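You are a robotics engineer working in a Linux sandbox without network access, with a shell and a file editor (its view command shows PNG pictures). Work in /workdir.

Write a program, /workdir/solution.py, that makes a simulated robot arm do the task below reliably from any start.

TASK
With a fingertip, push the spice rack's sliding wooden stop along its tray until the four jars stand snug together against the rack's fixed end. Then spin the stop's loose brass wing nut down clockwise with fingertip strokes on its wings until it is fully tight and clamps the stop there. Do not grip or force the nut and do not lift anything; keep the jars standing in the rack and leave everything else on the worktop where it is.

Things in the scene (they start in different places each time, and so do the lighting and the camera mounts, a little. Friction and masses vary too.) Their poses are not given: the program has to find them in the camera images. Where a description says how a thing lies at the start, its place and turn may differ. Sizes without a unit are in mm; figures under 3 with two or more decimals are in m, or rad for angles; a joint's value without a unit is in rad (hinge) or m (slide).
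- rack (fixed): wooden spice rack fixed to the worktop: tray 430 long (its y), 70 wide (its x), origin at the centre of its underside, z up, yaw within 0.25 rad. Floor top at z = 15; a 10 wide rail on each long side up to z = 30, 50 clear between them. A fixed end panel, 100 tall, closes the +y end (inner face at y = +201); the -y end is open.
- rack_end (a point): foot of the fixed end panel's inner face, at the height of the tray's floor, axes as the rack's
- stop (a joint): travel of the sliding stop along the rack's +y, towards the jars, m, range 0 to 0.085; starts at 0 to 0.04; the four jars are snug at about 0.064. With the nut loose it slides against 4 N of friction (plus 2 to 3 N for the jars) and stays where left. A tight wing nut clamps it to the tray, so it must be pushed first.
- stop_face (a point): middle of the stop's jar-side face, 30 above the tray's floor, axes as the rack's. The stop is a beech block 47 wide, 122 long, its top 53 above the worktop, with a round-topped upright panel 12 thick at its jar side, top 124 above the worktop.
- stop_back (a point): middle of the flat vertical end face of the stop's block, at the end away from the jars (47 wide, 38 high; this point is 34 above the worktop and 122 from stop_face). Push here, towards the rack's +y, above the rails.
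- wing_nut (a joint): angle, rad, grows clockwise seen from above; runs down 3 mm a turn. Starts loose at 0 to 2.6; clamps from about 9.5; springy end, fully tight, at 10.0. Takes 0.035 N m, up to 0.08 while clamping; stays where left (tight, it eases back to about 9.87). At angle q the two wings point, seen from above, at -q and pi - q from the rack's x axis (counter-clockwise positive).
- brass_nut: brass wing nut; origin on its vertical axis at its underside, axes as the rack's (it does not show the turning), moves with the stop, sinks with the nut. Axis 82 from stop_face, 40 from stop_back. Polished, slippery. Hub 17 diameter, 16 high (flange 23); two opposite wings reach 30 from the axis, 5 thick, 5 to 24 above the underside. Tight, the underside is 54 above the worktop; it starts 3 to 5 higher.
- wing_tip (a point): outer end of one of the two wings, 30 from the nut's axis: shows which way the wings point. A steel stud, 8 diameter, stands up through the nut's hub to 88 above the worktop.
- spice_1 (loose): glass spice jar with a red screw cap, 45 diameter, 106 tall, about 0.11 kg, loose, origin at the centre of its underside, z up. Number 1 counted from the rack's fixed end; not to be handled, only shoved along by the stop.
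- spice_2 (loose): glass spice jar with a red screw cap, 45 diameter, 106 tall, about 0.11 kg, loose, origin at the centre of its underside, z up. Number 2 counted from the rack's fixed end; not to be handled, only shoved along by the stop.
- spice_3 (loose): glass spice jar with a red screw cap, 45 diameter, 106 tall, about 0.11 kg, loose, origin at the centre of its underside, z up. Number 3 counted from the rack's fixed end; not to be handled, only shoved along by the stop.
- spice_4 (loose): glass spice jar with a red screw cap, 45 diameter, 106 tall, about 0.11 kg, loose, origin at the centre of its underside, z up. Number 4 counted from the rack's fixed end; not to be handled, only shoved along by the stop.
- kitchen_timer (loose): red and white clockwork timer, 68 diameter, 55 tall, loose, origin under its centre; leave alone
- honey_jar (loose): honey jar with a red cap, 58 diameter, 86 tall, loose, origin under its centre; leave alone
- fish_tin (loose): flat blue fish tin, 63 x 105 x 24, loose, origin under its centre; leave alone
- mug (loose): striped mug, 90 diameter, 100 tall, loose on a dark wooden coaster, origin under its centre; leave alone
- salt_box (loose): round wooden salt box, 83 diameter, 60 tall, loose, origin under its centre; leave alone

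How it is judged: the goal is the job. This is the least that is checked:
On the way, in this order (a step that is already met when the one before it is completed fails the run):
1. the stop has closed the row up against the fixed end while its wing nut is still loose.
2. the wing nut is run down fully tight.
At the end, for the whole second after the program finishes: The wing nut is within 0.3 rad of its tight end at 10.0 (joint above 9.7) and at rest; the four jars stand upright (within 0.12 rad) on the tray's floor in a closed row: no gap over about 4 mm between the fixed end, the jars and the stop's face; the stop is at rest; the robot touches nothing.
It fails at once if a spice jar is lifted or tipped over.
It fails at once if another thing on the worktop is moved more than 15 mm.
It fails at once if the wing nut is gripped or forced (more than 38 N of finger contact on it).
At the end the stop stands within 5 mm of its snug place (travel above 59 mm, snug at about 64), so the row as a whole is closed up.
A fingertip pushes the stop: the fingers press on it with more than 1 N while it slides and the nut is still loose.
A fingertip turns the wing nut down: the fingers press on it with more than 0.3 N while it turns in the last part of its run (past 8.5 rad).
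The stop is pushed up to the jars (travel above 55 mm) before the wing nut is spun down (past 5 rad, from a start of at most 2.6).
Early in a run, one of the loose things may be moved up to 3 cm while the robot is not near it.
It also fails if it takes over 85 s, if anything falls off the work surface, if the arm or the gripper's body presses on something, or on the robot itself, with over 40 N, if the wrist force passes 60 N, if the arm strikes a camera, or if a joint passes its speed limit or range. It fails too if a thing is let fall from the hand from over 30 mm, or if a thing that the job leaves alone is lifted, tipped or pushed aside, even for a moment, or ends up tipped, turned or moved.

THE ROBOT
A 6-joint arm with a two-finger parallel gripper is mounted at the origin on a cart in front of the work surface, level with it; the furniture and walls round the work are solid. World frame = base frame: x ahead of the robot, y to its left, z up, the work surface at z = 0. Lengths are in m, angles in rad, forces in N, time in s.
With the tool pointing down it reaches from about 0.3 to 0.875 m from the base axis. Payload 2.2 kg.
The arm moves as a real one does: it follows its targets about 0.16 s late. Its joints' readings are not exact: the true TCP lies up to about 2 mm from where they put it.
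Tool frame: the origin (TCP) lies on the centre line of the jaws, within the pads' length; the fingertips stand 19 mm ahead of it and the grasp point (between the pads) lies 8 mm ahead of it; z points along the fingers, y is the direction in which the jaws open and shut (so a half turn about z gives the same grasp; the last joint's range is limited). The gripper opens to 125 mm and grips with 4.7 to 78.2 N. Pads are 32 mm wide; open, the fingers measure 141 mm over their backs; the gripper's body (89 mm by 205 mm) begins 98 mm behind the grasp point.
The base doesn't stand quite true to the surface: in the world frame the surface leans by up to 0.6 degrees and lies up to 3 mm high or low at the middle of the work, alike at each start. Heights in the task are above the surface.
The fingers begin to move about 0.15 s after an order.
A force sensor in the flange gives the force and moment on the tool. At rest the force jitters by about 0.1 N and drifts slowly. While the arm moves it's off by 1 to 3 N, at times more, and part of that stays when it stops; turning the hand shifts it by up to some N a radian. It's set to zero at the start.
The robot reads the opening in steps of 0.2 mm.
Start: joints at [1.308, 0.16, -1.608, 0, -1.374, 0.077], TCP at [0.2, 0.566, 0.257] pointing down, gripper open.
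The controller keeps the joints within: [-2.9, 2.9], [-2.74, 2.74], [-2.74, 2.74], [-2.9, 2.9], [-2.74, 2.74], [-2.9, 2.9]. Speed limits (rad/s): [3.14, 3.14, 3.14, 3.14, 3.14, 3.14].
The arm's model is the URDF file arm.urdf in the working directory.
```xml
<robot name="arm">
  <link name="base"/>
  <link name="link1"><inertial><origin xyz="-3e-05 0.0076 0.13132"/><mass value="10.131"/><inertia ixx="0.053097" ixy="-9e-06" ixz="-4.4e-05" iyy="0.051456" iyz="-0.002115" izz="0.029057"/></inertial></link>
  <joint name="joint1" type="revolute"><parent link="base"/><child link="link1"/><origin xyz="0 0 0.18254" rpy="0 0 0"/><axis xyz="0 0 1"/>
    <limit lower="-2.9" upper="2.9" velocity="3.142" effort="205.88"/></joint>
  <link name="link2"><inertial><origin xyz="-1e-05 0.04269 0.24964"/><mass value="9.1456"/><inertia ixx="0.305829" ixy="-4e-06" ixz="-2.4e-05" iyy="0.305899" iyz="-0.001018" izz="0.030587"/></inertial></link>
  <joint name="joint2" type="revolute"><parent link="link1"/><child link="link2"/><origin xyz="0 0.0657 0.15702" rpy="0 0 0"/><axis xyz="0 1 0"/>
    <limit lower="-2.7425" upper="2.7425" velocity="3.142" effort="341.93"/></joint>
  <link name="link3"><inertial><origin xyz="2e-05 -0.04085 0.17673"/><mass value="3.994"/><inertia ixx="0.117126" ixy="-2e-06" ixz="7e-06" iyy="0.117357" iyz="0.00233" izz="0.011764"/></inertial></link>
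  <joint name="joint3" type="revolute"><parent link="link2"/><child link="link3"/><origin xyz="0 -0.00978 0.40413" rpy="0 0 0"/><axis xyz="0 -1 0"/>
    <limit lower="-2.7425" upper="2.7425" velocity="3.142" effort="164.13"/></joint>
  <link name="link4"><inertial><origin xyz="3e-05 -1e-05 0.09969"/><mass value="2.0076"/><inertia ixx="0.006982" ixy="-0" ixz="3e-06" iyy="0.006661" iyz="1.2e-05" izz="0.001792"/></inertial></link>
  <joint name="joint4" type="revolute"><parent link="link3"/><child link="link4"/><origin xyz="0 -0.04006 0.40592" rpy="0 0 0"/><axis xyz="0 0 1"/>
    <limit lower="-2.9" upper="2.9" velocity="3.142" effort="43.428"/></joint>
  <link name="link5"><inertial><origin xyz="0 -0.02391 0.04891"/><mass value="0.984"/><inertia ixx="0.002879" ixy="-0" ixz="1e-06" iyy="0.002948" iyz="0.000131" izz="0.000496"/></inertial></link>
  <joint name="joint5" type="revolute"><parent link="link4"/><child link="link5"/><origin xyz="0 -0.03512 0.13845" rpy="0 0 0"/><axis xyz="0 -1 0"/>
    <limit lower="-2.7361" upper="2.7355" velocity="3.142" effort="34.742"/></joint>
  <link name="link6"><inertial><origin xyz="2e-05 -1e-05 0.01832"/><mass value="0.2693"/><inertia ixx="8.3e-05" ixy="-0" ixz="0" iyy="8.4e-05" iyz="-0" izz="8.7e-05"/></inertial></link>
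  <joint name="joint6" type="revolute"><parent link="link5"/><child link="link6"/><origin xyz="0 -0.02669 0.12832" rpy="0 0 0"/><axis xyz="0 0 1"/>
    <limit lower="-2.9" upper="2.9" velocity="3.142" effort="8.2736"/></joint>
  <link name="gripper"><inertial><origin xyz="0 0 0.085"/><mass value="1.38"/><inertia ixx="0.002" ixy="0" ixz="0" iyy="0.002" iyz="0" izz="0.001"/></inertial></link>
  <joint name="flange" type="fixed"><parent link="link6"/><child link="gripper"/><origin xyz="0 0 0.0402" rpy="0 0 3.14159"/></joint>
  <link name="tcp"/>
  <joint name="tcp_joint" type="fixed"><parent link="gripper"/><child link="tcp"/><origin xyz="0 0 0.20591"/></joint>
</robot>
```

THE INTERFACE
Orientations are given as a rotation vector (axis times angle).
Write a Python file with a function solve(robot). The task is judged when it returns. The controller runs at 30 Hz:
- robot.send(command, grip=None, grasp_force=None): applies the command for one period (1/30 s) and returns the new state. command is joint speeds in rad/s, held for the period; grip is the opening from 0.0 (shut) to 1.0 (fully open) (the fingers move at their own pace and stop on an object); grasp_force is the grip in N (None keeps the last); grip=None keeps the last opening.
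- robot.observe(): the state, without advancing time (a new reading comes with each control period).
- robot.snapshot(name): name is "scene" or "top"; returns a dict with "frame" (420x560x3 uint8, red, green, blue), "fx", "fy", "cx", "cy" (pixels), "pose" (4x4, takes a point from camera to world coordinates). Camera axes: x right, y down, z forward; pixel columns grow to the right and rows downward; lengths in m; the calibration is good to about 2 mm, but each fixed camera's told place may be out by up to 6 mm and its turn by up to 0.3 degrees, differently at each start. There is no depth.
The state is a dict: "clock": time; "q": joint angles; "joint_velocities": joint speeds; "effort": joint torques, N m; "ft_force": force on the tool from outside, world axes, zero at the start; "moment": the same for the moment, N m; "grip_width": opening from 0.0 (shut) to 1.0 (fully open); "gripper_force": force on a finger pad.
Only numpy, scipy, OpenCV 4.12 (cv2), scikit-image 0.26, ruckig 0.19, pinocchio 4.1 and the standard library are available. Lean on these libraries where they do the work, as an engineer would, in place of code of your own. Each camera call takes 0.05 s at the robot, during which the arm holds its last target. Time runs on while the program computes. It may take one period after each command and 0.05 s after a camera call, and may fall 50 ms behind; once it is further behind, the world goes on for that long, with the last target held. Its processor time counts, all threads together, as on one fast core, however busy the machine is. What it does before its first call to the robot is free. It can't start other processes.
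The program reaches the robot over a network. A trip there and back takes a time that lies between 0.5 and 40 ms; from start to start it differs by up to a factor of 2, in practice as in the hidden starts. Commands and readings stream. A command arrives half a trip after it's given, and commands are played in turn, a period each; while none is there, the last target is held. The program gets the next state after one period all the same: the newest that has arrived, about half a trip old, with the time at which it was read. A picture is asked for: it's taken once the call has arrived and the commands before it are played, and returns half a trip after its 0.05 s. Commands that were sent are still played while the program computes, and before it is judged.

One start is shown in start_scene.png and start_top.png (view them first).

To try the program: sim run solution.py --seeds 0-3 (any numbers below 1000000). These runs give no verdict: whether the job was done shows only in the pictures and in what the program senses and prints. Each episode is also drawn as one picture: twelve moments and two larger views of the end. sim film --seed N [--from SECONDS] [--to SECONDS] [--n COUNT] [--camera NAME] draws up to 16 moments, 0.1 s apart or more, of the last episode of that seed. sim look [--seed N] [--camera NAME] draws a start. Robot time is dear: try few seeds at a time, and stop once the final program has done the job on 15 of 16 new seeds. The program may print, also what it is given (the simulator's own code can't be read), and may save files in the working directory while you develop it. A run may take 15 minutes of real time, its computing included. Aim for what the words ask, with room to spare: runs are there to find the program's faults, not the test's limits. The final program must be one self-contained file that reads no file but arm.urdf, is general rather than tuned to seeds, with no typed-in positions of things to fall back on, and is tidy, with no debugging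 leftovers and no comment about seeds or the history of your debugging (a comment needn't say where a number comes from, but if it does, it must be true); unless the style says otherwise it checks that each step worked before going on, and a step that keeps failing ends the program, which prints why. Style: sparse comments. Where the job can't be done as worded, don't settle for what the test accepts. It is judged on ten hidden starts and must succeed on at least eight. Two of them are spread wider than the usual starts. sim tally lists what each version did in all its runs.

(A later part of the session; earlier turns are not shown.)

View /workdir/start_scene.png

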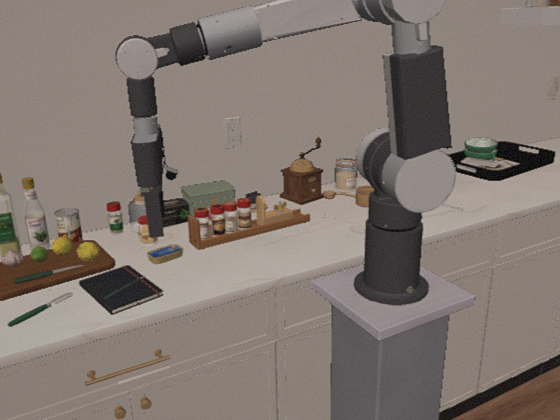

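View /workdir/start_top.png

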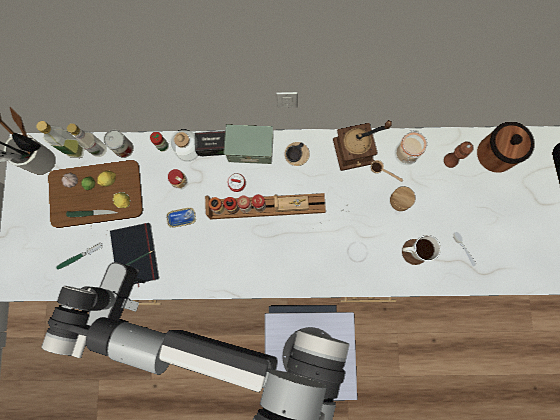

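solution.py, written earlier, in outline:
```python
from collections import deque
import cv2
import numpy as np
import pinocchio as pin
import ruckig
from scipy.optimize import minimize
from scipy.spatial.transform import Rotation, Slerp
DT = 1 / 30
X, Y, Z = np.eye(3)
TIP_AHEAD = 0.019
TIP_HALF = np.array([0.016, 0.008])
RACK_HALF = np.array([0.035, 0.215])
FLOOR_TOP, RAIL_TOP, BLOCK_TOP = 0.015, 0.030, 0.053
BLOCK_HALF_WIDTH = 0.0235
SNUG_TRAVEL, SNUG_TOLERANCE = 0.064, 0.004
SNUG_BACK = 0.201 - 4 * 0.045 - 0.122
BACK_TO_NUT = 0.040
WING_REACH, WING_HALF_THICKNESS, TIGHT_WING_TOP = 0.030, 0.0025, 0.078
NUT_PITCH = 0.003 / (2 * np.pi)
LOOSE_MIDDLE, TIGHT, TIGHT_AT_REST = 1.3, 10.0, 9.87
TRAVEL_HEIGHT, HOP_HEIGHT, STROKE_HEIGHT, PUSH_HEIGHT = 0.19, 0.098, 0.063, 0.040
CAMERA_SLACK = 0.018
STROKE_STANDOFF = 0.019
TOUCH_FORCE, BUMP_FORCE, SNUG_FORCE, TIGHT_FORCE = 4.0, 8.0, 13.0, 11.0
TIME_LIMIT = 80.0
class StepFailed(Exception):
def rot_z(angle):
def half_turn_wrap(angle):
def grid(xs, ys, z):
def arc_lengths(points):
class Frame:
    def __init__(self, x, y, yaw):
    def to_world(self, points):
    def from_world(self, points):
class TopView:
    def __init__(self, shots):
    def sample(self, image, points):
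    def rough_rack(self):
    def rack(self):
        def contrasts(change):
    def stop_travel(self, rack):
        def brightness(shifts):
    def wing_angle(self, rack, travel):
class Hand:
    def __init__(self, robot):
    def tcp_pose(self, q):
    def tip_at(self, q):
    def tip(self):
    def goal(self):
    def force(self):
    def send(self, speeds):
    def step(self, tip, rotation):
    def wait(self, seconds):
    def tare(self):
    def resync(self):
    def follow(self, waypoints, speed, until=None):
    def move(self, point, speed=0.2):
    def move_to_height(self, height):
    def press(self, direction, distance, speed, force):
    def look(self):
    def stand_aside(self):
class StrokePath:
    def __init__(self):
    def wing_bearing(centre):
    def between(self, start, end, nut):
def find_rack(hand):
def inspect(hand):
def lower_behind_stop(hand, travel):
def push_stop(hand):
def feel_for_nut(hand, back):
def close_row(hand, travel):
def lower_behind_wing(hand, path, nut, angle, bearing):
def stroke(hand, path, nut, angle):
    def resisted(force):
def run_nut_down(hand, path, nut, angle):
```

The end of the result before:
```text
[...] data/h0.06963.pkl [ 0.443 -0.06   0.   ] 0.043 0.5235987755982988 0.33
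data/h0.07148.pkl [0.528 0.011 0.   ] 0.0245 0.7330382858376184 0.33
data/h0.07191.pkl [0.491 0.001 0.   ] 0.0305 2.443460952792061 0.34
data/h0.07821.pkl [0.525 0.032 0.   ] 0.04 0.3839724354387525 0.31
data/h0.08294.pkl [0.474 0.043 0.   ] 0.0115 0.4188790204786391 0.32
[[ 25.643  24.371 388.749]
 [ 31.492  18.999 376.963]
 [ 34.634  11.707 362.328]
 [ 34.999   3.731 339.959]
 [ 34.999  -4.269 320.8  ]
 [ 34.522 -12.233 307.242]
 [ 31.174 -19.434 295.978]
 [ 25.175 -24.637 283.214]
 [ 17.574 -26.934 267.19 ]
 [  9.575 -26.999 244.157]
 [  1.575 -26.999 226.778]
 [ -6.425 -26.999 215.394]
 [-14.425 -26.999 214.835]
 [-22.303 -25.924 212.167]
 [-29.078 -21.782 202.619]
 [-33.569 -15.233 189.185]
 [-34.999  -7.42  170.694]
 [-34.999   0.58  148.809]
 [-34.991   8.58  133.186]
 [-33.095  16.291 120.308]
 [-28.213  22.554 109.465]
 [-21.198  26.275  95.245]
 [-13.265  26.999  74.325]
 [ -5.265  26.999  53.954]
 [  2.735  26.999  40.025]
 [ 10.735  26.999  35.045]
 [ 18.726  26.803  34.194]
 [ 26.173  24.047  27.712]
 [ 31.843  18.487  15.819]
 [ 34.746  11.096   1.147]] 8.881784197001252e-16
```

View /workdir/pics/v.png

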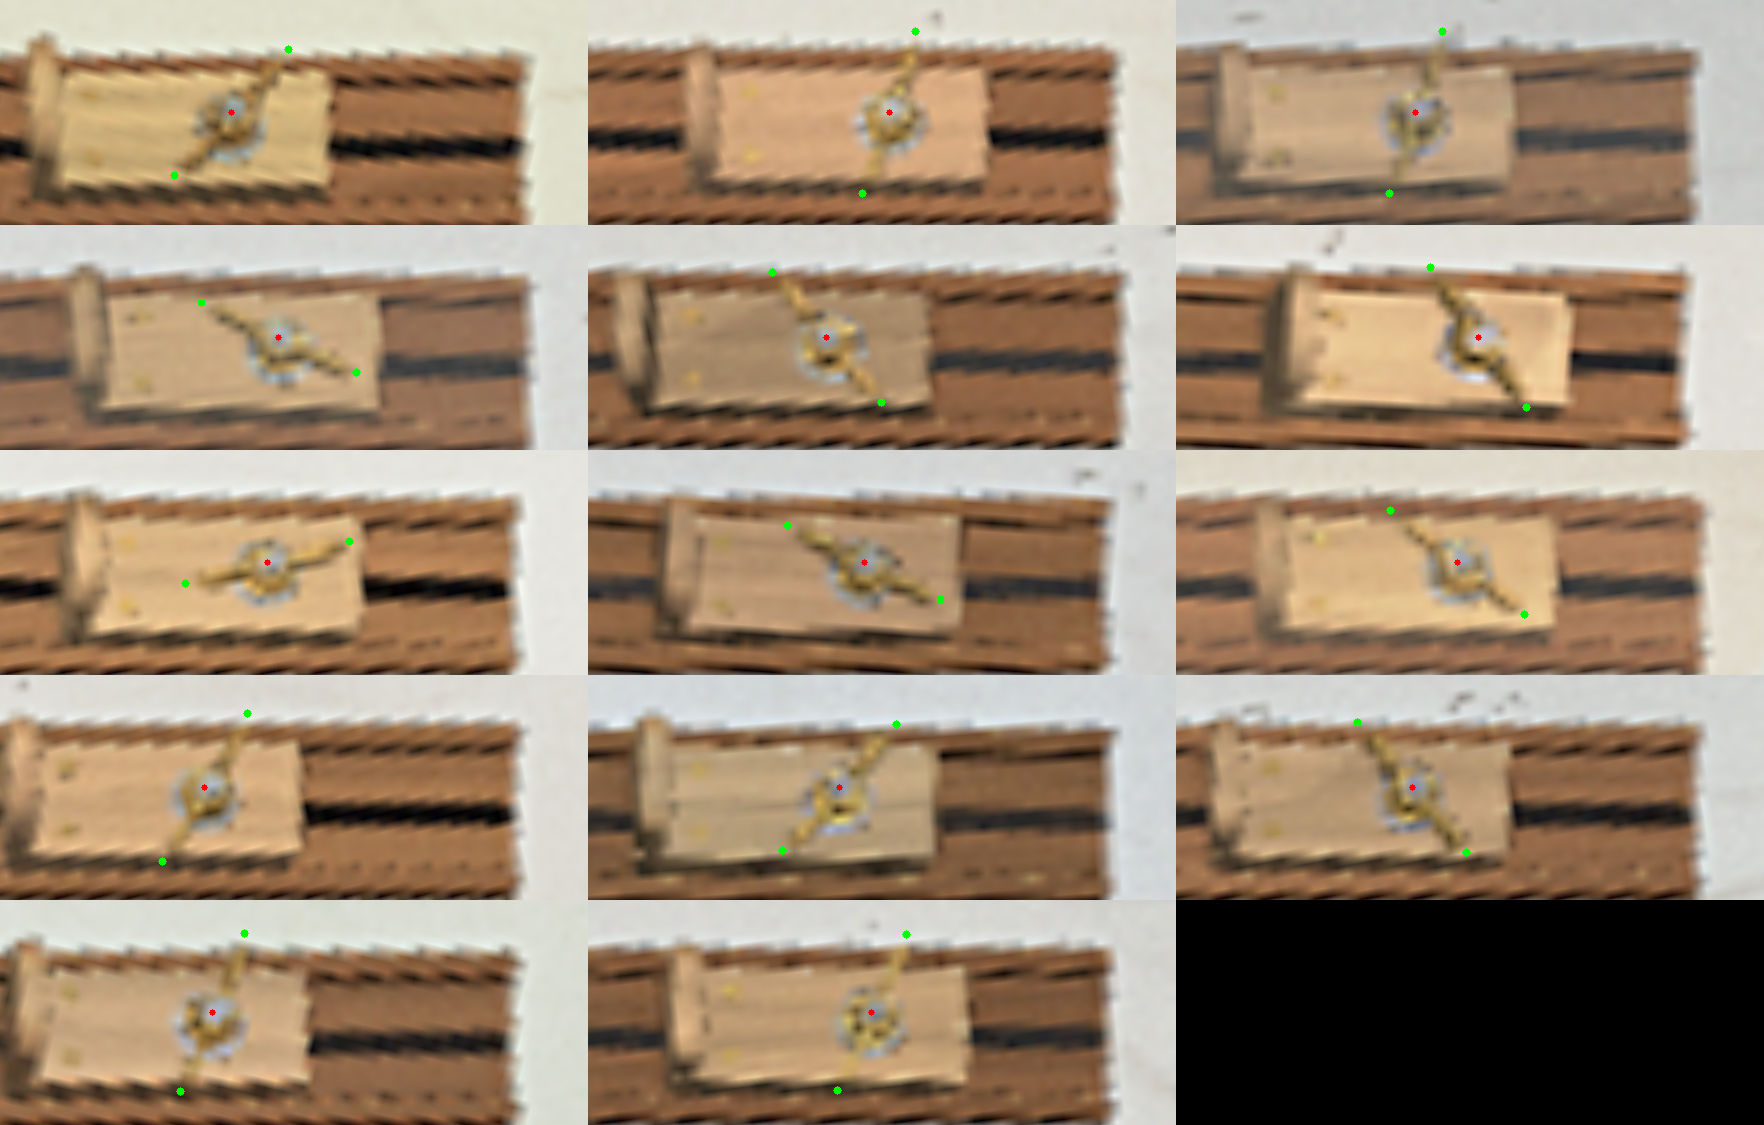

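```bash
cd /workdir; cat > dev/tail.py <<'E'

# ---- dev logging
import pickle as _p, sys as _s
_log=[];_shots=[];_ev=[]
_send=Hand.send
def _lsend(self,sp):
    _send(self,sp)
    f=_s._getframe();names=[]
    while f: names.append(f.f_code.co_name);f=f.f_back
    names=[n for n in names if n not in('_lsend','step','follow','solve','_w','<module>')]
    _log.append((self.state['clock'],'<'.join(names[:3]),self.tip(),self.goal(),self.force(),self.state['moment'],self.state['grip_width']))
Hand.send=_lsend
_look=Hand.look
def _llook(self):
    sh=[self.robot.snapshot('top') for _ in range(4)];_shots.append(sh);return TopView(sh)
Hand.look=_llook
def _wrap(n):
    g=globals()[n]
    def _w(h,*a):
        r=g(h,*a);_ev.append((n,r if n!='find_rack' else (r[0].origin,r[1])));print('  %.1f'%h.state['clock'],*_ev[-1]);return r
    globals()[n]=_w
np.set_printoptions(precision=4,suppress=True)
for _n in('find_rack','push_stop','feel_for_nut','inspect','stroke'):_wrap(_n)
_solve=solve
def solve(robot):
    try:_solve(robot)
    finally:
        name='/workdir/data/r%.5f.pkl'%_shots[0][0]['pose'][1,3];print(name)
        _p.dump((_log,_shots,_ev),open(name,'wb'))
E
cat solution.py dev/tail.py > dev/logged.py; time sim run dev/logged.py --seeds 1
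```

```text
seed 1: ran (57.02 s, 0.14 s of it while the program computed)
  peaks (forces smoothed over 0.04 s; joint_speed as a share of its limit): {'wrist_N': 15.41, 'joint_speed': 0.32}
  printed:
      0.0 find_rack (array([0.5734, 0.1928, 0.    ]), np.float64(0.033000000000000036))
      11.4 push_stop -0.10809525977181009
      18.4 feel_for_nut [ 0.0019 -0.0681 -0.    ]
      21.1 inspect (np.float64(0.06750000000000007), np.float64(0.7330382858376184))
      28.7 stroke (np.float64(1.5610375224423354), False)
    stroke to 1.56 rad
      36.2 stroke (np.float64(4.704180529472343), False)
    stroke to 4.70 rad
      43.6 stroke (np.float64(7.846505334769114), False)
    stroke to 7.85 rad
      53.0 stroke (np.float64(10.054109579345768), True)
    stroke to 10.05 rad
      55.5 inspect (np.float64(0.06750000000000007), np.float64(0.5934119456780721))
    stop at 67.5 mm, nut at 10.02 rad
    /workdir/data/r0.07271.pkl
seed 1 drawn, picture: /workdir/pics/film_16_1.png
1 run

real	2m12.869s
user	0m0.042s
sys	0m0.014s
```

View /workdir/pics/film_16_1.png

```bash
cd /workdir; cat > dev/show.py <<'E'
import sys;sys.path.insert(0,'.')
from solution import *
import pickle
np.set_printoptions(precision=1,suppress=True,linewidth=200)
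log,shots,ev=pickle.load(open(sys.argv[1],'rb'));t0,t1,k=map(float,sys.argv[2:5])
nut=[e[1] for e in ev if e[0]=='feel_for_nut'][-1]
for l in log[::int(k)]:
    if t0<=l[0]<=t1:
        print('%.2f'%l[0],l[1][:34].ljust(34),(l[2]-nut)*1e3,(l[3]-l[2])*1e3,l[4],'%.2f'%((-StrokePath.wing_bearing((l[2]-nut)[:2])-8.5+1.57)%np.pi+8.5-1.57) if 'stroke' in l[1] else '')
E
python dev/show.py data/r0.07271.pkl 4 19 5;python dev/show.py data/r0.07271.pkl 39 53 3
```

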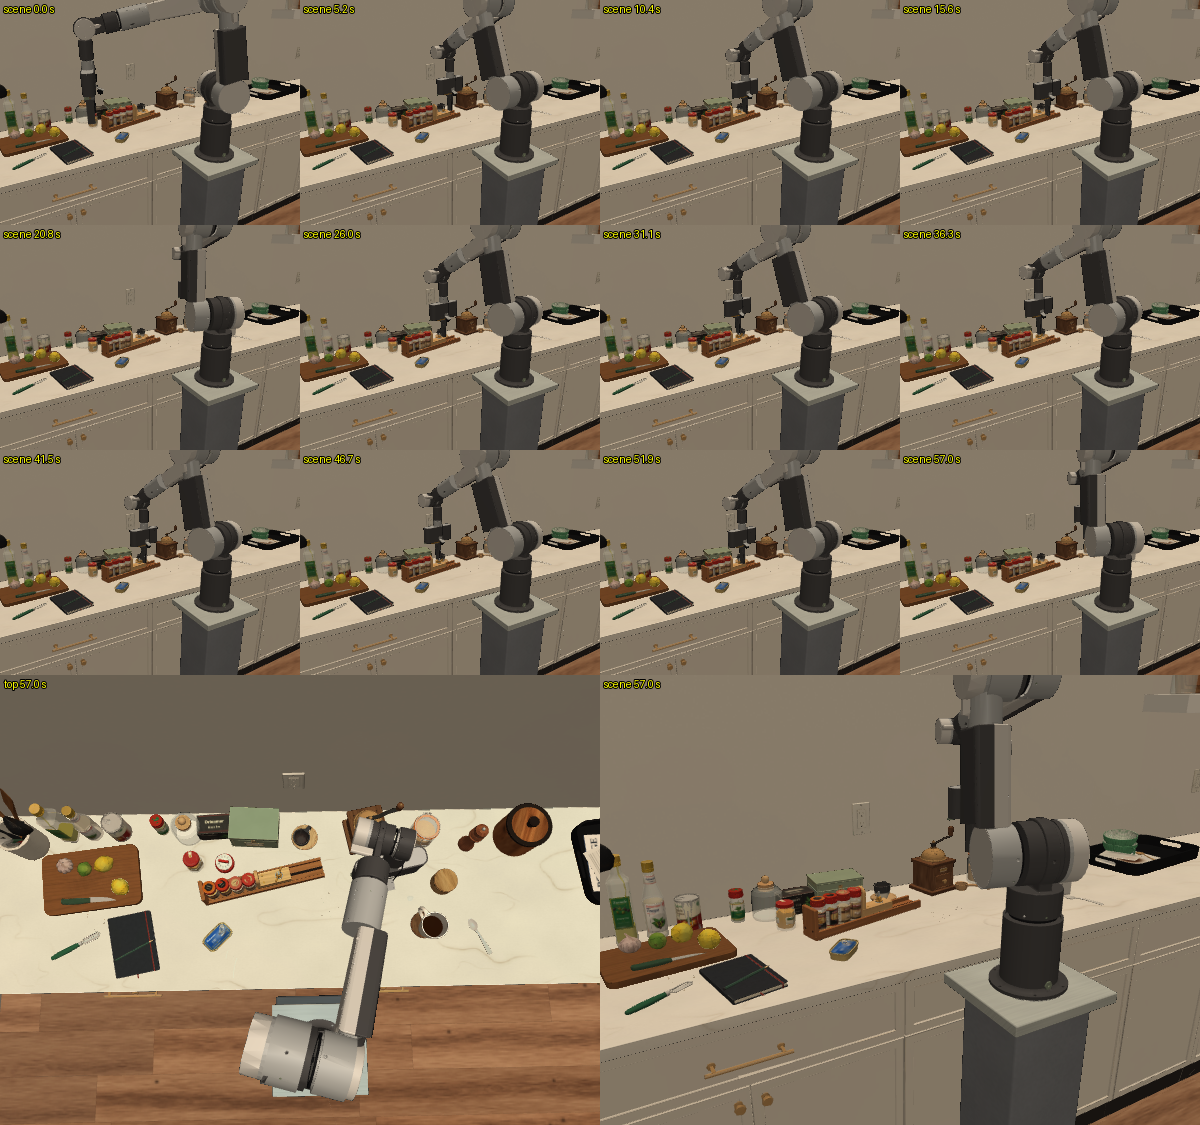

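```text
4.04 move<lower_behind_stop<close_row   [ -3.3 -90.5  63.6] [ 1.3  0.5 -2.6] [-3.8  1.  -1.7] 
4.21 wait<tare<lower_behind_stop        [ -1.2 -90.6  62.1] [-0.7  0.7 -1.1] [-3.4  0.2 -0.3] 
4.38 wait<tare<lower_behind_stop        [ -1.3 -90.6  61.8] [-0.6  0.7 -0.7] [-3.9  0.5 -0.5] 
4.54 press<lower_behind_stop<close_row  [ -1.5 -90.6  61.3] [-0.4  0.7 -1.8] [-0.3 -0.1 -0.1] 
4.71 press<lower_behind_stop<close_row  [ -1.8 -90.6  59.4] [-0.1  0.7 -1.8] [ 0.  -0.3  0.1] 
4.88 press<lower_behind_stop<close_row  [ -2.  -90.6  57.3] [ 0.   0.7 -1.7] [ 0.5 -0.1  0.8] 
5.04 press<lower_behind_stop<close_row  [ -1.9 -90.6  55.3] [ 0.   0.7 -1.7] [0.  0.  0.6] 
5.21 press<lower_behind_stop<close_row  [ -1.9 -90.6  53.3] [ 0.   0.7 -1.7] [0.3 0.2 0.8] 
5.38 press<lower_behind_stop<close_row  [ -1.9 -90.6  51.3] [ 0.   0.7 -1.7] [0.1 0.  0.5] 
5.54 press<lower_behind_stop<close_row  [ -1.9 -90.6  49.3] [ 0.   0.7 -1.7] [ 0.4 -0.   0.7] 
5.71 press<lower_behind_stop<close_row  [ -1.9 -90.6  47.3] [ 0.   0.7 -1.7] [0.  0.1 0.4] 
5.88 press<lower_behind_stop<close_row  [ -1.9 -90.6  45.3] [ 0.   0.7 -1.7] [ 0.  -0.2  0.5] 
6.04 press<lower_behind_stop<close_row  [ -1.9 -90.6  43.3] [ 0.   0.7 -1.7] [-0.1 -0.   0.5] 
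6.21 press<lower_behind_stop<close_row  [ -1.9 -90.6  41.3] [ 0.   0.7 -1.3] [-0.3  0.2  0.5] 
6.38 wait<press<lower_behind_stop       [ -2.1 -90.5  39.9] [0.2 0.6 0.1] [-0.5  0.4  0.1] 
6.54 wait<tare<push_stop                [ -1.9 -90.5  39.9] [0.  0.6 0.1] [0.1 0.1 0.3] 
6.71 wait<tare<push_stop                [ -1.9 -90.5  39.9] [-0.   0.6  0.1] [0.1 0.2 0.3] 
6.88 press<push_stop<close_row          [ -1.9 -90.5  39.9] [-0.   1.4  0.1] [-0.   0.1 -0.1] 
7.04 press<push_stop<close_row          [ -2.1 -90.2  39.8] [0.2 4.4 0.3] [ 0.4 -0.6  0.1] 
7.21 press<push_stop<close_row          [ -2.4 -86.6  39.1] [0.5 4.2 1. ] [-0.3 -0.5 -0.3] 
7.38 press<push_stop<close_row          [ -2.2 -83.2  39.5] [0.3 4.2 0.6] [-0.2 -2.1 -0.6] 
7.54 press<push_stop<close_row          [ -2.2 -80.7  39.5] [0.3 4.9 0.6] [-0.1 -4.6 -2.4] 
7.71 press<push_stop<close_row          [ -2.2 -76.9  39.5] [0.3 4.5 0.5] [ 0.8 -5.  -3.8] 
7.88 press<push_stop<close_row          [ -2.2 -73.   39.6] [0.3 4.  0.4] [ 0.4 -4.5 -4.1] 
8.04 press<push_stop<close_row          [ -2.2 -69.5  39.7] [0.3 3.8 0.3] [ 0.1 -4.8 -4.2] 
8.21 press<push_stop<close_row          [ -2.3 -66.3  39.7] [0.3 3.9 0.3] [ 0.1 -4.7 -4.5] 
8.38 press<push_stop<close_row          [ -2.3 -62.9  39.8] [0.3 3.7 0.2] [-0.4 -5.4 -4.2] 
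8.54 wait<press<push_stop               [ -2.2 -59.9  39.8] [0.3 1.  0.2] [-0.8 -4.7 -4.3] 
8.71 press<push_stop<close_row          [ -2.2 -59.6  39.8] [0.3 0.9 0.2] [-1.2 -5.1 -4. ] 
8.88 press<push_stop<close_row          [ -2.2 -59.4  39.8] [0.3 1.9 0.2] [-1.5 -5.5 -3.5] 
9.04 press<push_stop<close_row          [ -2.2 -58.2  39.8] [0.3 1.9 0.2] [-1.2 -5.4 -4.4] 
9.21 press<push_stop<close_row          [ -2.2 -57.   39.8] [0.3 1.9 0.2] [-1.1 -5.7 -3.8] 
9.38 press<push_stop<close_row          [ -2.2 -55.9  39.8] [0.3 1.8 0.2] [-1.5 -5.4 -3.9] 
9.54 press<push_stop<close_row          [ -2.2 -54.7  39.8] [0.3 1.8 0.2] [-1.1 -5.3 -3.9] 
9.71 press<push_stop<close_row          [ -2.2 -53.5  39.8] [0.3 1.8 0.2] [-0.8 -5.1 -3.8] 
9.88 press<push_stop<close_row          [ -2.2 -52.4  39.8] [0.3 1.9 0.2] [-1.5 -5.4 -3.8] 
10.04 press<push_stop<close_row          [ -2.3 -51.3  39.8] [0.3 1.9 0.2] [-1.3 -5.9 -4.2] 
10.21 press<push_stop<close_row          [ -2.3 -50.1  39.8] [0.3 1.9 0.2] [-0.9 -5.8 -3.9] 
10.38 press<push_stop<close_row          [ -2.3 -49.1  39.8] [0.3 2.1 0.2] [-0.9 -6.5 -4.2] 
10.54 press<push_stop<close_row          [ -2.3 -48.6  39.8] [0.3 2.7 0.2] [-0.7 -8.  -4.2] 
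10.71 press<push_stop<close_row          [ -2.3 -48.3  39.8] [0.4 3.6 0.2] [-0.7 -9.9 -4.8] 
10.88 press<push_stop<close_row          [ -2.3 -48.1  39.8] [0.3 4.6 0.2] [ -0.5 -11.9  -5.1] 
11.04 move<press<push_stop               [ -2.3 -48.   39.8] [0.3 5.4 0.2] [ -0.5 -13.9  -5.7] 
11.21 move<press<push_stop               [ -2.3 -47.9  39.9] [0.1 0.1 0.1] [ -0.3 -14.6  -5.7] 
11.38 move<press<push_stop               [ -2.3 -48.1  39.8] [ 0.  -2.9  0.1] [ 0.1 -5.8 -4.3] 
11.54 move<feel_for_nut<close_row        [ -1.7 -48.4  40.2] [-5.1 -2.6 -0.3] [ 0.1 -0.8 -0.5] 
11.71 move<feel_for_nut<close_row        [ -7.2 -49.7  40.5] [-15.4  -1.7  -0.6] [ 1.1 -0.8 -0.6] 
11.88 move<feel_for_nut<close_row        [-23.9 -51.   40.2] [-15.4  -0.6  -0.2] [ 0.2 -0.5  0.2] 
12.04 move<feel_for_nut<close_row        [-40.4 -51.9  40.4] [-14.8  -0.   -0.4] [ 1.1 -0.9 -0.3] 
12.21 move<feel_for_nut<close_row        [-55.  -52.3  40.4] [-4.4  0.3 -0.4] [-0.4  0.1 -0.1] 
12.38 move<feel_for_nut<close_row        [-58.5 -52.5  40.3] [-0.9  4.7 -0.3] [ 0.3 -0.6 -0.2] 
12.54 move<feel_for_nut<close_row        [-59.2 -48.3  39.8] [-0.2 10.3  0.2] [-0.1 -0.7  0.4] 
12.71 wait<tare<feel_for_nut             [-59.2 -39.4  39.9] [-0.2  2.4  0.1] [0.1 0.1 0.4] 
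12.88 wait<tare<feel_for_nut             [-59.3 -37.8  39.9] [-0.1  0.8  0.1] [ 0.1 -0.4 -0.4] 
13.04 press<feel_for_nut<close_row       [-59.3 -37.8  39.9] [0.2 0.8 0.1] [-0.1 -0.2  0.1] 
13.21 press<feel_for_nut<close_row       [-59.3 -37.8  39.9] [1.9 0.8 0.1] [-0.1 -0.2  0.3] 
13.38 press<feel_for_nut<close_row       [-58.  -37.8  39.6] [2.2 0.8 0.4] [0.1 0.  0.3] 
13.54 press<feel_for_nut<close_row       [-55.3 -37.8  39.8] [1.2 0.8 0.2] [-0.1  0.4  0.5] 
13.71 press<feel_for_nut<close_row       [-53.9 -37.6  39.8] [1.4 0.6 0.2] [-0.3  0.3  0. ] 
13.88 press<feel_for_nut<close_row       [-52.3 -37.6  39.9] [1.4 0.6 0.2] [-0.1  0.4 -0.3] 
14.04 press<feel_for_nut<close_row       [-50.6 -37.5  39.9] [1.5 0.5 0.1] [-0.3  0.2  0.2] 
14.21 press<feel_for_nut<close_row       [-49.  -37.5  39.9] [1.5 0.5 0.1] [-0.1  0.4  0.5] 
14.38 press<feel_for_nut<close_row       [-47.3 -37.4  39.9] [1.5 0.4 0.1] [-0.9  0.4  0.3] 
14.54 press<feel_for_nut<close_row       [-45.7 -37.4  39.9] [1.5 0.4 0.1] [-0.4  0.7 -0.1] 
14.71 press<feel_for_nut<close_row       [-44.  -37.4  39.9] [1.5 0.4 0.1] [-0.2  0.5  0.1] 
14.88 press<feel_for_nut<close_row       [-42.3 -37.4  39.9] [1.5 0.4 0.1] [-0.3  0.5  0.3] 
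15.04 press<feel_for_nut<close_row       [-40.7 -37.4  39.9] [1.5 0.4 0.1] [-0.6 -0.1  0.2] 
15.21 press<feel_for_nut<close_row       [-39.6 -37.4  39.8] [2.1 0.4 0.2] [-1.8 -0.1  0.9] 
15.38 move<press<feel_for_nut            [-39.5 -37.4  39.8] [3.3 0.4 0.2] [-5.   0.   4.3] 
15.54 move<press<feel_for_nut            [-39.5 -37.4  39.8] [-1.3  0.1  0.1] [-7.1  0.3  6.7] 
15.71 wait<tare<feel_for_nut             [-39.6 -37.4  39.9] [-2.9 -0.  -0.1] [-1.5  0.2  0.2] 
15.88 wait<tare<feel_for_nut             [-41.2 -37.4  40. ] [-1.3  0.  -0.2] [-0.6  0.2 -0.2] 
16.04 press<feel_for_nut<close_row       [-41.9 -37.8  39.8] [-0.6  0.4 -0. ] [-0.2 -0.1  0.2] 
16.21 press<feel_for_nut<close_row       [-42.2 -37.9  39.6] [-0.3  0.5 -1. ] [-0.  -0.2  0.4] 
16.38 press<feel_for_nut<close_row       [-42.  -38.   39.3] [-0.5  0.6 -1.8] [ 0.2 -0.2  0.6] 
16.54 press<feel_for_nut<close_row       [-42.2 -38.   37.8] [-0.3  0.6 -1.4] [ 0.1 -0.1  0.4] 
16.71 press<feel_for_nut<close_row       [-42.4 -38.   36.3] [-0.1  0.6 -1.1] [0.1 0.1 0.6] 
16.88 press<feel_for_nut<close_row       [-42.4 -38.   35. ] [-0.1  0.6 -1. ] [0.4 0.  0.4] 
17.04 press<feel_for_nut<close_row       [-42.5 -38.   33.8] [-0.   0.6 -1. ] [ 0.2 -0.2  0.7] 
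17.21 press<feel_for_nut<close_row       [-42.5 -38.   32.6] [-0.   0.6 -1. ] [0.5 0.6 0.6] 
17.38 press<feel_for_nut<close_row       [-42.5 -38.   31.5] [-0.   0.6 -1. ] [ 0.5 -0.2 -0. ] 
17.54 press<feel_for_nut<close_row       [-42.5 -38.   30.3] [-0.   0.6 -1. ] [ 0.5 -0.   0.4] 
17.71 move<press<feel_for_nut            [-42.4 -38.   30. ] [-0.1  0.6 -1.6] [-1.5  0.6  6.1] 
17.88 move<press<feel_for_nut            [-42.4 -38.   29.9] [-0.   0.1  2.3] [-2.5  1.  10.2] 
18.04 move<feel_for_nut<close_row        [-42.6 -38.3  30.4] [-0.   0.2  2.8] [0.4 0.7 0.1] 
18.21 move<feel_for_nut<close_row        [-43.3 -39.   32.6] [-4.7 -1.8  4.7] [ 0.7 -0.1 -0.1] 
18.38 move<feel_for_nut<close_row        [-47.9 -41.5  37.4] [-2.5 -0.5  1.6] [0.7 0.1 0.5] 
18.54 move<move_to_height<stand_aside    [-49.9 -42.5  39.2] [-0.5  0.5  4.4] [ 0.4  0.1 -0.1] 
18.71 move<move_to_height<stand_aside    [-53.2 -42.5  44.4] [ 2.8  0.5 23.1] [ 0.8 -0.9 -1.4] 
18.88 move<move_to_height<stand_aside    [-51.6 -42.5  70. ] [ 1.1  0.5 30.7] [ 0.3  0.1 -0.1] 
39.08 move<lower_behind_wing<stroke      [ 33.9 -16.3  76.2] [-0.4  0.7 -5.6] [-0.2  0.1  0.4] 7.29
39.18 move<lower_behind_wing<stroke      [ 34.3 -16.3  73.3] [-0.8  0.7 -8.4] [-0.   0.2  1.2] 7.28
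39.28 move<lower_behind_wing<stroke      [ 33.3 -16.2  67.5] [ 0.1  0.7 -4.5] [-0.2  0.   0.1] 7.32
39.38 wait<tare<stroke                   [ 32.4 -16.2  63.2] [ 1.1  0.7 -0.2] [-0.3  0.3 -0.7] 7.35
39.48 wait<tare<stroke                   [ 33.  -16.2  62.7] [0.4 0.6 0.3] [-0.6  0.3 -0. ] 7.33
39.58 wait<tare<stroke                   [ 33.4 -16.2  62.7] [0.1 0.6 0.3] [-0.1 -0.   0.6] 7.32
39.68 stroke<run_nut_down<main           [ 33.3 -16.2  62.7] [0.1 0.6 0.3] [-0.   0.  -0.2] 7.32
39.78 stroke<run_nut_down<main           [ 33.3 -16.2  62.7] [-0.9 -1.4  0.3] [-0.2  0.1 -0.2] 7.32
39.88 stroke<run_nut_down<main           [ 33.2 -16.7  62.5] [-3.7 -4.7  0.5] [-0.3  0.6 -0.4] 7.32
39.98 stroke<run_nut_down<main           [ 30.8 -19.8  62.2] [-5.3 -4.6  0.8] [ 0.2 -0.2 -0.8] 7.42
40.08 stroke<run_nut_down<main           [ 27.4 -23.3  62.4] [-6.5 -3.   0.6] [-0.1 -0.6 -0.6] 7.54
40.18 stroke<run_nut_down<main           [ 23.3 -26.   62.8] [-7.3 -1.   0.2] [ 0.5  0.4 -0.8] 7.69
40.28 stroke<run_nut_down<main           [ 18.6 -27.2  63. ] [-7.6  0.2  0. ] [ 0.8  0.5 -0.5] 7.85
40.38 stroke<run_nut_down<main           [ 15.1 -27.4  63.4] [-9.2  0.4 -0.4] [ 2.6  0.1 -0.9] 8.03
40.48 stroke<run_nut_down<main           [  9.9 -27.4  63.5] [-8.9  0.4 -0.5] [ 2.5  0.3 -0.9] 8.28
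40.58 stroke<run_nut_down<main           [  4.5 -27.8  63.5] [-8.5  0.8 -0.5] [ 2.6 -0.8 -0.8] 8.49
40.68 stroke<run_nut_down<main           [ -1.1 -27.9  63.2] [-7.9  0.9 -0.2] [ 1.8 -0.8 -0.5] 8.66
40.78 stroke<run_nut_down<main           [ -6.6 -28.1  63. ] [-7.4  1.1 -0. ] [ 1.6 -0.4 -0.5] 8.77
40.88 stroke<run_nut_down<main           [-12.2 -28.1  62.7] [-6.8  1.4  0.3] [ 0.3 -0.5 -0.3] 8.77
40.98 stroke<run_nut_down<main           [-16.9 -28.2  62.8] [-6.9  2.8  0.2] [ 0.4 -0.8  0.1] 8.76
41.08 stroke<run_nut_down<main           [-21.2 -27.6  63. ] [-6.8  4.9  0. ] [ 1.2 -1.3 -0.3] 8.79
41.18 stroke<run_nut_down<main           [-25.5 -25.3  63.1] [-5.9  6.3 -0.1] [ 1.3 -1.7 -0.3] 8.88
41.28 stroke<run_nut_down<main           [-29.3 -22.   63.1] [-4.4  7.3 -0.1] [ 1.2 -1.4 -0.2] 9.02
41.38 stroke<run_nut_down<main           [-32.2 -17.7  63.1] [-2.7  7.9 -0.1] [ 0.5 -1.6  0.3] 9.18
41.48 stroke<run_nut_down<main           [-34.  -13.   63.1] [-1.   8.2 -0.1] [ 0.3 -1.9  0.2] 9.34
41.58 stroke<run_nut_down<main           [-34.5  -8.2  63. ] [-0.5  8.4 -0. ] [ 0.4 -2.5 -0.3] 9.55
41.68 stroke<run_nut_down<main           [-34.9  -3.3  62.9] [-0.1  8.5  0.1] [-0.1 -2.4 -0.5] 9.80
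41.78 stroke<run_nut_down<main           [-35.2   1.7  62.7] [0.4 8.5 0.3] [-0.3 -2.6  0.1] 10.01
41.88 stroke<run_nut_down<main           [-35.4   6.8  62.7] [1.7 8.2 0.3] [-0.5 -2.4 -0.6] 7.04
41.98 stroke<run_nut_down<main           [-35.4  11.7  62.6] [4.2 7.7 0.4] [-0.5 -1.8 -0.2] 7.17
42.08 stroke<run_nut_down<main           [-33.9  16.7  62.3] [6.1 6.3 0.7] [-1.8 -1.2 -0.4] 7.29
42.18 stroke<run_nut_down<main           [-29.9  20.7  62.5] [6.5 4.8 0.5] [-1.7 -0.7 -0.2] 7.45
42.28 stroke<run_nut_down<main           [-25.8  23.7  62.6] [6.6 3.  0.4] [-1.4 -0.8 -0.1] 7.60
42.38 stroke<run_nut_down<main           [-21.5  25.6  62.6] [3.2 1.3 0.4] [-1.3 -0.  -0.2] 7.75
42.48 wait<stroke<run_nut_down           [-19.1  26.1  62.5] [0.8 0.8 0.5] [-1.5 -0.4 -0.3] 7.84
42.58 wait<stroke<run_nut_down           [-18.7  26.1  62.6] [0.5 0.7 0.4] [-1.8 -0.5 -0.6] 7.85
42.68 stroke<run_nut_down<main           [-18.7  26.1  62.6] [-0.5  0.6  0.4] [-2.1 -0.6 -1.2] 7.85
42.78 stroke<run_nut_down<main           [-18.7  26.2  62.6] [-4.1 -0.4  0.4] [-2.  -1.  -1.6] 7.85
42.88 stroke<run_nut_down<main           [-19.5  26.2  63.6] [-6.7 -2.1 -0.6] [-0.1 -0.1 -0.9] 7.82
42.98 stroke<run_nut_down<main           [-23.2  25.7  63.7] [-3.8 -2.2 -0.7] [ 0.1 -0.  -0.4] 7.69
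43.08 move<move_to_height<stroke         [-26.   24.6  63.4] [-1.1 -1.2 -0.1] [-0.3 -0.4 -0.6] 7.60
43.18 move<move_to_height<stroke         [-26.5  24.   63.4] [-0.5 -0.5  4.2] [ 0.1  0.5 -0.4] 7.58
43.28 move<move_to_height<stroke         [-26.7  23.6  64.9] [-0.4 -0.1 13.2] [ 0.5  0.5 -1.3] 7.57
43.38 move<move_to_height<stroke         [-29.3  23.1  70.9] [ 2.3  0.4 18.9] [-0.9 -0.1 -1.6] 7.47
43.48 move<move_to_height<stroke         [-27.4  23.   83.1] [ 0.4  0.5 13.7] [-0.2  0.3 -1.2] 7.54
43.58 move<move_to_height<stroke         [-25.5  23.1  93.7] [-1.6  0.4  4.3] [-0.4  0.5  0.2] 7.61
43.68 move<lower_behind_wing<stroke      [-25.8  23.   97.5] [-1.   0.3  0.5] [ 0.3 -0.6  0.2] 7.60
43.78 move<lower_behind_wing<stroke      [-27.1  22.8  97.4] [ 3.9 -1.8  0.6] [ 0.  -0.1 -1.1] 7.56
43.88 move<lower_behind_wing<stroke      [-25.   21.7  98.2] [11.9 -7.2 -0.2] [-0.7  0.3 -0.4] 7.63
43.98 move<lower_behind_wing<stroke      [-17.8  17.4  98.5] [ 19.8 -12.7  -0.5] [-1.   0.8 -0.2] 7.93
44.08 move<lower_behind_wing<stroke      [-5.2  9.3 98.2] [ 22.8 -14.6  -0.2] [-1.   0.3 -0. ] nan
44.18 move<lower_behind_wing<stroke      [ 9.6 -0.6 97.7] [ 18.9 -11.8   0.3] [ 0.   0.2 -0.3] nan
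44.28 move<lower_behind_wing<stroke      [22.6 -9.6 97. ] [10.4 -5.7  1. ] [-0.1  0.  -0.9] 7.63
44.38 move<lower_behind_wing<stroke      [ 29.9 -14.9  96.6] [ 3.6 -0.6  1.4] [ 0.2  0.1 -0.6] 7.40
44.48 move<move_to_height<lower_behind_w [ 32.1 -16.2  96.9] [1.3 0.6 0.1] [ 0.1 -0.3 -0.5] 
44.58 move<move_to_height<lower_behind_w [ 32.9 -16.   97.4] [ 0.5  0.5 -5.9] [ 0.1 -0.3 -0.7] 
44.68 move<move_to_height<lower_behind_w [ 33.7 -16.1  95.2] [ -0.2   0.5 -10.5] [-0.7 -0.1 -0.5] 
44.78 move<move_to_height<lower_behind_w [ 34.8 -16.   89.7] [-1.3  0.5 -7.6] [0.6 0.  0. ] 
44.88 wait<tare<lower_behind_wing        [ 32.8 -16.1  83.5] [ 0.7  0.5 -1.5] [-0.  -1.  -0.7] 
44.98 wait<tare<lower_behind_wing        [ 33.  -16.1  82. ] [ 0.4  0.5 -0. ] [ 0.  -0.3 -0.6] 
45.08 wait<tare<lower_behind_wing        [ 33.7 -16.1  82.3] [-0.3  0.5 -0.3] [ 0.  -0.  -0.2] 
45.18 wait<tare<lower_behind_wing        [ 33.5 -16.1  82.1] [-0.1  0.5 -0.1] [-0.4 -0.2 -0.4] 
45.28 press<lower_behind_wing<stroke     [ 33.9 -16.   82.3] [-0.4  0.5 -0.8] [0.  0.1 0.5] 7.30
45.38 press<lower_behind_wing<stroke     [ 33.7 -16.1  82. ] [-0.3  0.5 -1.3] [0.3 0.  0.2] 7.30
45.48 press<lower_behind_wing<stroke     [ 33.7 -16.   81.3] [-0.3  0.5 -1.4] [ 0.4 -0.   0.1] 7.30
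45.58 press<lower_behind_wing<stroke     [ 33.5 -16.1  80.3] [-0.1  0.5 -1.2] [ 0.  -0.3  0. ] 7.31
45.68 press<lower_behind_wing<stroke     [ 33.5 -16.1  79.5] [-0.1  0.5 -1.1] [-0.1 -0.2  0. ] 7.31
45.78 press<lower_behind_wing<stroke     [ 33.5 -16.2  78.6] [-0.1  0.7 -1.1] [ 0.1 -0.5  0.1] 7.31
45.88 press<lower_behind_wing<stroke     [ 33.5 -16.3  77.8] [-0.1  0.8 -1.1] [-0.3 -0.2  0.1] 7.31
45.98 press<lower_behind_wing<stroke     [ 33.5 -16.3  77. ] [-0.1  0.8 -1.1] [-0.3  0.   0.3] 7.31
46.08 press<lower_behind_wing<stroke     [ 33.5 -16.3  76.2] [-0.1  0.8 -1.1] [-0.5  0.5  0.1] 7.31
46.18 wait<press<lower_behind_wing       [ 33.5 -16.3  75.4] [-0.   0.8 -0.4] [-0.1  0.  -0.2] 
46.28 wait<press<lower_behind_wing       [ 33.4 -16.3  74.9] [0.1 0.8 0.1] [-0.2 -0.1  0.1] 
46.38 move<lower_behind_wing<stroke      [ 33.5 -16.3  74.9] [-0.1  0.8  0.1] [-0.2 -0.1  0.3] 7.31
46.48 move<lower_behind_wing<stroke      [ 33.5 -16.3  74.9] [-0.1  0.8 -2.2] [-0.4 -0.1  0.6] 7.31
46.58 move<lower_behind_wing<stroke      [ 34.1 -16.3  74.2] [-0.7  0.7 -7.1] [-0.4 -0.2  0.8] 7.29
46.68 move<lower_behind_wing<stroke      [ 34.1 -16.3  70. ] [-0.6  0.7 -6.7] [0.3 0.1 0.4] 7.29
46.78 move<lower_behind_wing<stroke      [ 32.8 -16.3  64.6] [ 0.7  0.8 -1.6] [ 0.2 -0.7 -0.2] 7.34
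46.88 wait<tare<stroke                   [ 32.6 -16.4  62.5] [0.9 0.8 0.5] [ 0.1 -0.  -0.5] 7.34
46.98 wait<tare<stroke                   [ 33.4 -16.3  62.8] [0.1 0.8 0.2] [0.  0.3 0.3] 7.32
47.08 wait<tare<stroke                   [ 33.1 -16.3  62.6] [0.3 0.8 0.4] [-0.1  0.1 -0. ] 7.32
47.18 stroke<run_nut_down<main           [ 33.4 -16.3  62.8] [-0.1  0.5  0.2] [ 0.  -0.3 -0. ] 7.32
47.28 stroke<run_nut_down<main           [ 33.2 -16.3  62.6] [-1.6 -2.5  0.4] [-0.2  0.2 -0.3] 7.32
47.38 stroke<run_nut_down<main           [ 32.8 -17.5  62.5] [-4.5 -5.   0.5] [0.2 0.2 0.1] 7.34
47.48 stroke<run_nut_down<main           [ 29.8 -21.1  62.3] [-5.7 -4.1  0.7] [ 0.4  0.  -0.2] 7.46
47.58 stroke<run_nut_down<main           [ 26.1 -24.4  62.6] [-6.8 -2.3  0.4] [ 0.8 -0.6 -0.4] 7.59
47.68 stroke<run_nut_down<main           [ 21.8 -26.6  62.9] [-7.5 -0.4  0.1] [ 0.6 -0.3 -0.1] 7.74
47.78 stroke<run_nut_down<main           [ 17.6 -27.4  63. ] [-8.3  0.4 -0. ] [ 1.6  0.1 -0.6] 7.90
47.88 stroke<run_nut_down<main           [ 13.4 -27.5  63.4] [-9.1  0.5 -0.4] [ 2.8  0.1 -1. ] 8.11
47.98 stroke<run_nut_down<main           [  8.1 -27.6  63.5] [-8.8  0.6 -0.5] [ 3.   0.2 -0.4] 8.35
48.08 stroke<run_nut_down<main           [  2.6 -27.8  63.4] [-8.3  0.8 -0.4] [ 2.8 -1.3  0.1] 8.55
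48.18 stroke<run_nut_down<main           [ -2.8 -28.   63.1] [-7.9  1.  -0.1] [ 2.5 -0.9 -0.3] 8.70
48.28 stroke<run_nut_down<main           [ -8.7 -28.2  62.9] [-7.   1.2  0.1] [ 0.9 -0.9 -0.2] 8.76
48.38 stroke<run_nut_down<main           [-13.7 -28.2  62.7] [-6.9  1.8  0.3] [ 0.7 -0.6 -0.6] 8.76
48.48 stroke<run_nut_down<main           [-18.5 -28.2  62.9] [-6.8  3.6  0.1] [ 0.4 -0.7 -0.3] 8.77
48.58 stroke<run_nut_down<main           [-22.6 -27.1  63.1] [-6.7  5.5 -0.1] [ 1.1 -2.  -0.4] 8.82
48.68 stroke<run_nut_down<main           [-26.9 -24.4  63.2] [-5.5  6.7 -0.2] [ 0.8 -1.9 -0.7] 8.93
48.78 stroke<run_nut_down<main           [-30.4 -20.7  63.1] [-3.9  7.6 -0.1] [ 1.4 -2.  -0.4] 9.07
48.88 stroke<run_nut_down<main           [-32.9 -16.3  63.1] [-2.1  7.8 -0.1] [ 0.8 -2.   0.1] 9.23
48.98 stroke<run_nut_down<main           [-34.2 -11.5  63. ] [-0.8  4.6 -0. ] [ 0.6 -1.8 -0.3] 9.39
49.08 wait<stroke<run_nut_down           [-34.6  -8.4  63. ] [-0.4  1.5  0. ] [ 0.9 -2.  -0.2] 9.54
49.18 wait<stroke<run_nut_down           [-34.7  -7.8  63. ] [-0.3  0.9  0. ] [ 0.8 -2.7  0.2] 9.57
49.28 stroke<run_nut_down<main           [-34.8  -7.8  62.9] [-0.2  1.   0.1] [ 0.8 -2.5  0.3] 9.57
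49.38 stroke<run_nut_down<main           [-34.8  -7.8  62.9] [-0.2  1.6  0.1] [ 0.9 -2.6  0. ] 9.57
49.48 stroke<run_nut_down<main           [-34.9  -7.4  62.9] [-0.1  1.9  0.1] [ 0.9 -3.  -0.2] 9.59
49.58 stroke<run_nut_down<main           [-34.9  -6.8  62.9] [-0.1  1.9  0.1] [ 1.  -3.   0.1] 9.62
49.68 stroke<run_nut_down<main           [-35.   -6.1  62.9] [-0.   1.8  0.1] [ 0.6 -3.2  0.1] 9.66
49.78 stroke<run_nut_down<main           [-35.   -5.4  62.9] [-0.   1.7  0.1] [ 0.9 -4.1  0.2] 9.69
49.88 stroke<run_nut_down<main           [-35.   -4.8  62.9] [0.  1.7 0.1] [ 0.7 -4.   0.2] 9.72
49.98 stroke<run_nut_down<main           [-35.1  -4.2  62.9] [0.1 1.7 0.1] [ 0.4 -4.1  0.2] 9.75
50.08 stroke<run_nut_down<main           [-35.1  -3.6  62.9] [0.1 1.7 0.1] [ 0.4 -4.   0. ] 9.78
50.18 stroke<run_nut_down<main           [-35.1  -3.   62.9] [0.1 1.7 0.1] [ 0.3 -4.1  0. ] 9.81
50.28 stroke<run_nut_down<main           [-35.1  -2.4  62.8] [0.1 1.7 0.2] [ 0.5 -4.1  0.2] 9.83
50.38 stroke<run_nut_down<main           [-35.2  -1.8  62.8] [0.2 1.7 0.2] [ 0.2 -4.3  0.4] 9.86
50.48 stroke<run_nut_down<main           [-35.2  -1.2  62.8] [0.2 1.7 0.2] [ 0.  -4.4  0.4] 9.89
50.58 stroke<run_nut_down<main           [-35.   -0.6  62.8] [0.  1.7 0.2] [ 0.2 -5.   0.6] 9.92
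50.68 stroke<run_nut_down<main           [-35.1   0.   62.8] [0.1 1.7 0.2] [-0.  -4.9  0.4] 9.94
50.78 stroke<run_nut_down<main           [-35.1   0.6  62.8] [0.1 1.7 0.2] [ 0.  -5.3  0.4] 9.97
50.88 stroke<run_nut_down<main           [-35.2   1.3  62.8] [0.2 1.6 0.2] [ 0.1 -4.9  0.2] 9.99
50.98 stroke<run_nut_down<main           [-35.2   1.9  62.8] [0.2 1.6 0.2] [-0.2 -4.9  0.2] 10.02
51.08 stroke<run_nut_down<main           [-35.3   2.4  62.8] [0.3 1.7 0.2] [-0.2 -4.9  0.1] 10.03
51.18 stroke<run_nut_down<main           [-35.4   2.6  62.8] [0.4 2.1 0.2] [-0.6 -6.5 -0.1] 10.04
51.28 stroke<run_nut_down<main           [-35.5   2.8  62.8] [0.5 2.5 0.2] [-0.8 -7.8 -0.1] 10.04
51.38 stroke<run_nut_down<main           [-35.6   2.9  62.8] [0.6 3.  0.2] [-1.1 -9.1 -0. ] 10.05
51.48 stroke<run_nut_down<main           [-35.6   3.   62.8] [0.6 3.5 0.2] [ -1.  -10.1  -0.2] 10.05
51.58 stroke<run_nut_down<main           [-35.6   3.   62.8] [0.6 4.1 0.2] [ -1.  -11.2  -0.8] 10.05
51.68 wait<stroke<run_nut_down           [-35.7   3.2  62.8] [0.7 3.9 0.2] [ -1.7 -11.8  -0.3] 10.05
51.78 wait<stroke<run_nut_down           [-35.7   3.2  62.8] [0.7 3.9 0.2] [ -1.7 -12.3  -0.1] 10.05
51.88 wait<stroke<run_nut_down           [-35.7   3.3  62.8] [0.7 3.8 0.2] [ -1.5 -12.3  -0.1] 10.05
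51.98 wait<stroke<run_nut_down           [-35.7   3.3  62.8] [0.7 3.8 0.2] [ -1.6 -12.4  -0.2] 10.05
52.08 stroke<run_nut_down<main           [-35.7   3.3  62.8] [0.7 2.8 0.2] [ -1.6 -12.4  -0.2] 10.05
52.18 stroke<run_nut_down<main           [-35.7   3.3  62.8] [ 0.7 -0.9  0.2] [ -1.6 -12.4  -0.2] 10.05
52.28 stroke<run_nut_down<main           [-35.7   3.   62.8] [ 0.7 -4.6  0.2] [-2.  -8.6  0.4] 10.04
52.38 stroke<run_nut_down<main           [-35.6   2.5  62.7] [ 0.6 -6.3  0.3] [-1.5 -2.1  0.6] 10.03
52.48 move<move_to_height<stroke         [-34.6   0.   62.8] [-0.4 -4.   0.3] [ 0.2  0.2 -0.5] 9.96
52.58 move<move_to_height<stroke         [-34.8  -1.6  62.6] [-0.2 -2.3  2.8] [ 0.2 -0.4 -0.2] 9.88
52.68 move<move_to_height<stroke         [-34.9  -2.8  63.4] [-0.1 -1.1 10.8] [ 0.2 -0.2 -0.7] 9.82
52.78 move<move_to_height<stroke         [-37.1  -3.5  68. ] [ 2.1 -0.4 18.2] [-0.5  0.1 -1.9] 9.75
52.88 move<move_to_height<stroke         [-35.7  -4.   79.2] [ 0.7  0.  16.1] [-0.3  0.7 -0.4] 9.75
52.98 move<move_to_height<stroke         [-33.7  -4.1  91.1] [-1.3  0.2  6.9] [ 0.6 -0.2  0.1] 9.78
/workdir/solution.py:284: RuntimeWarning: invalid value encountered in arcsin
  lead = np.angle(tip / middle) - np.arcsin(WING_HALF_THICKNESS / np.abs(tip))
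```

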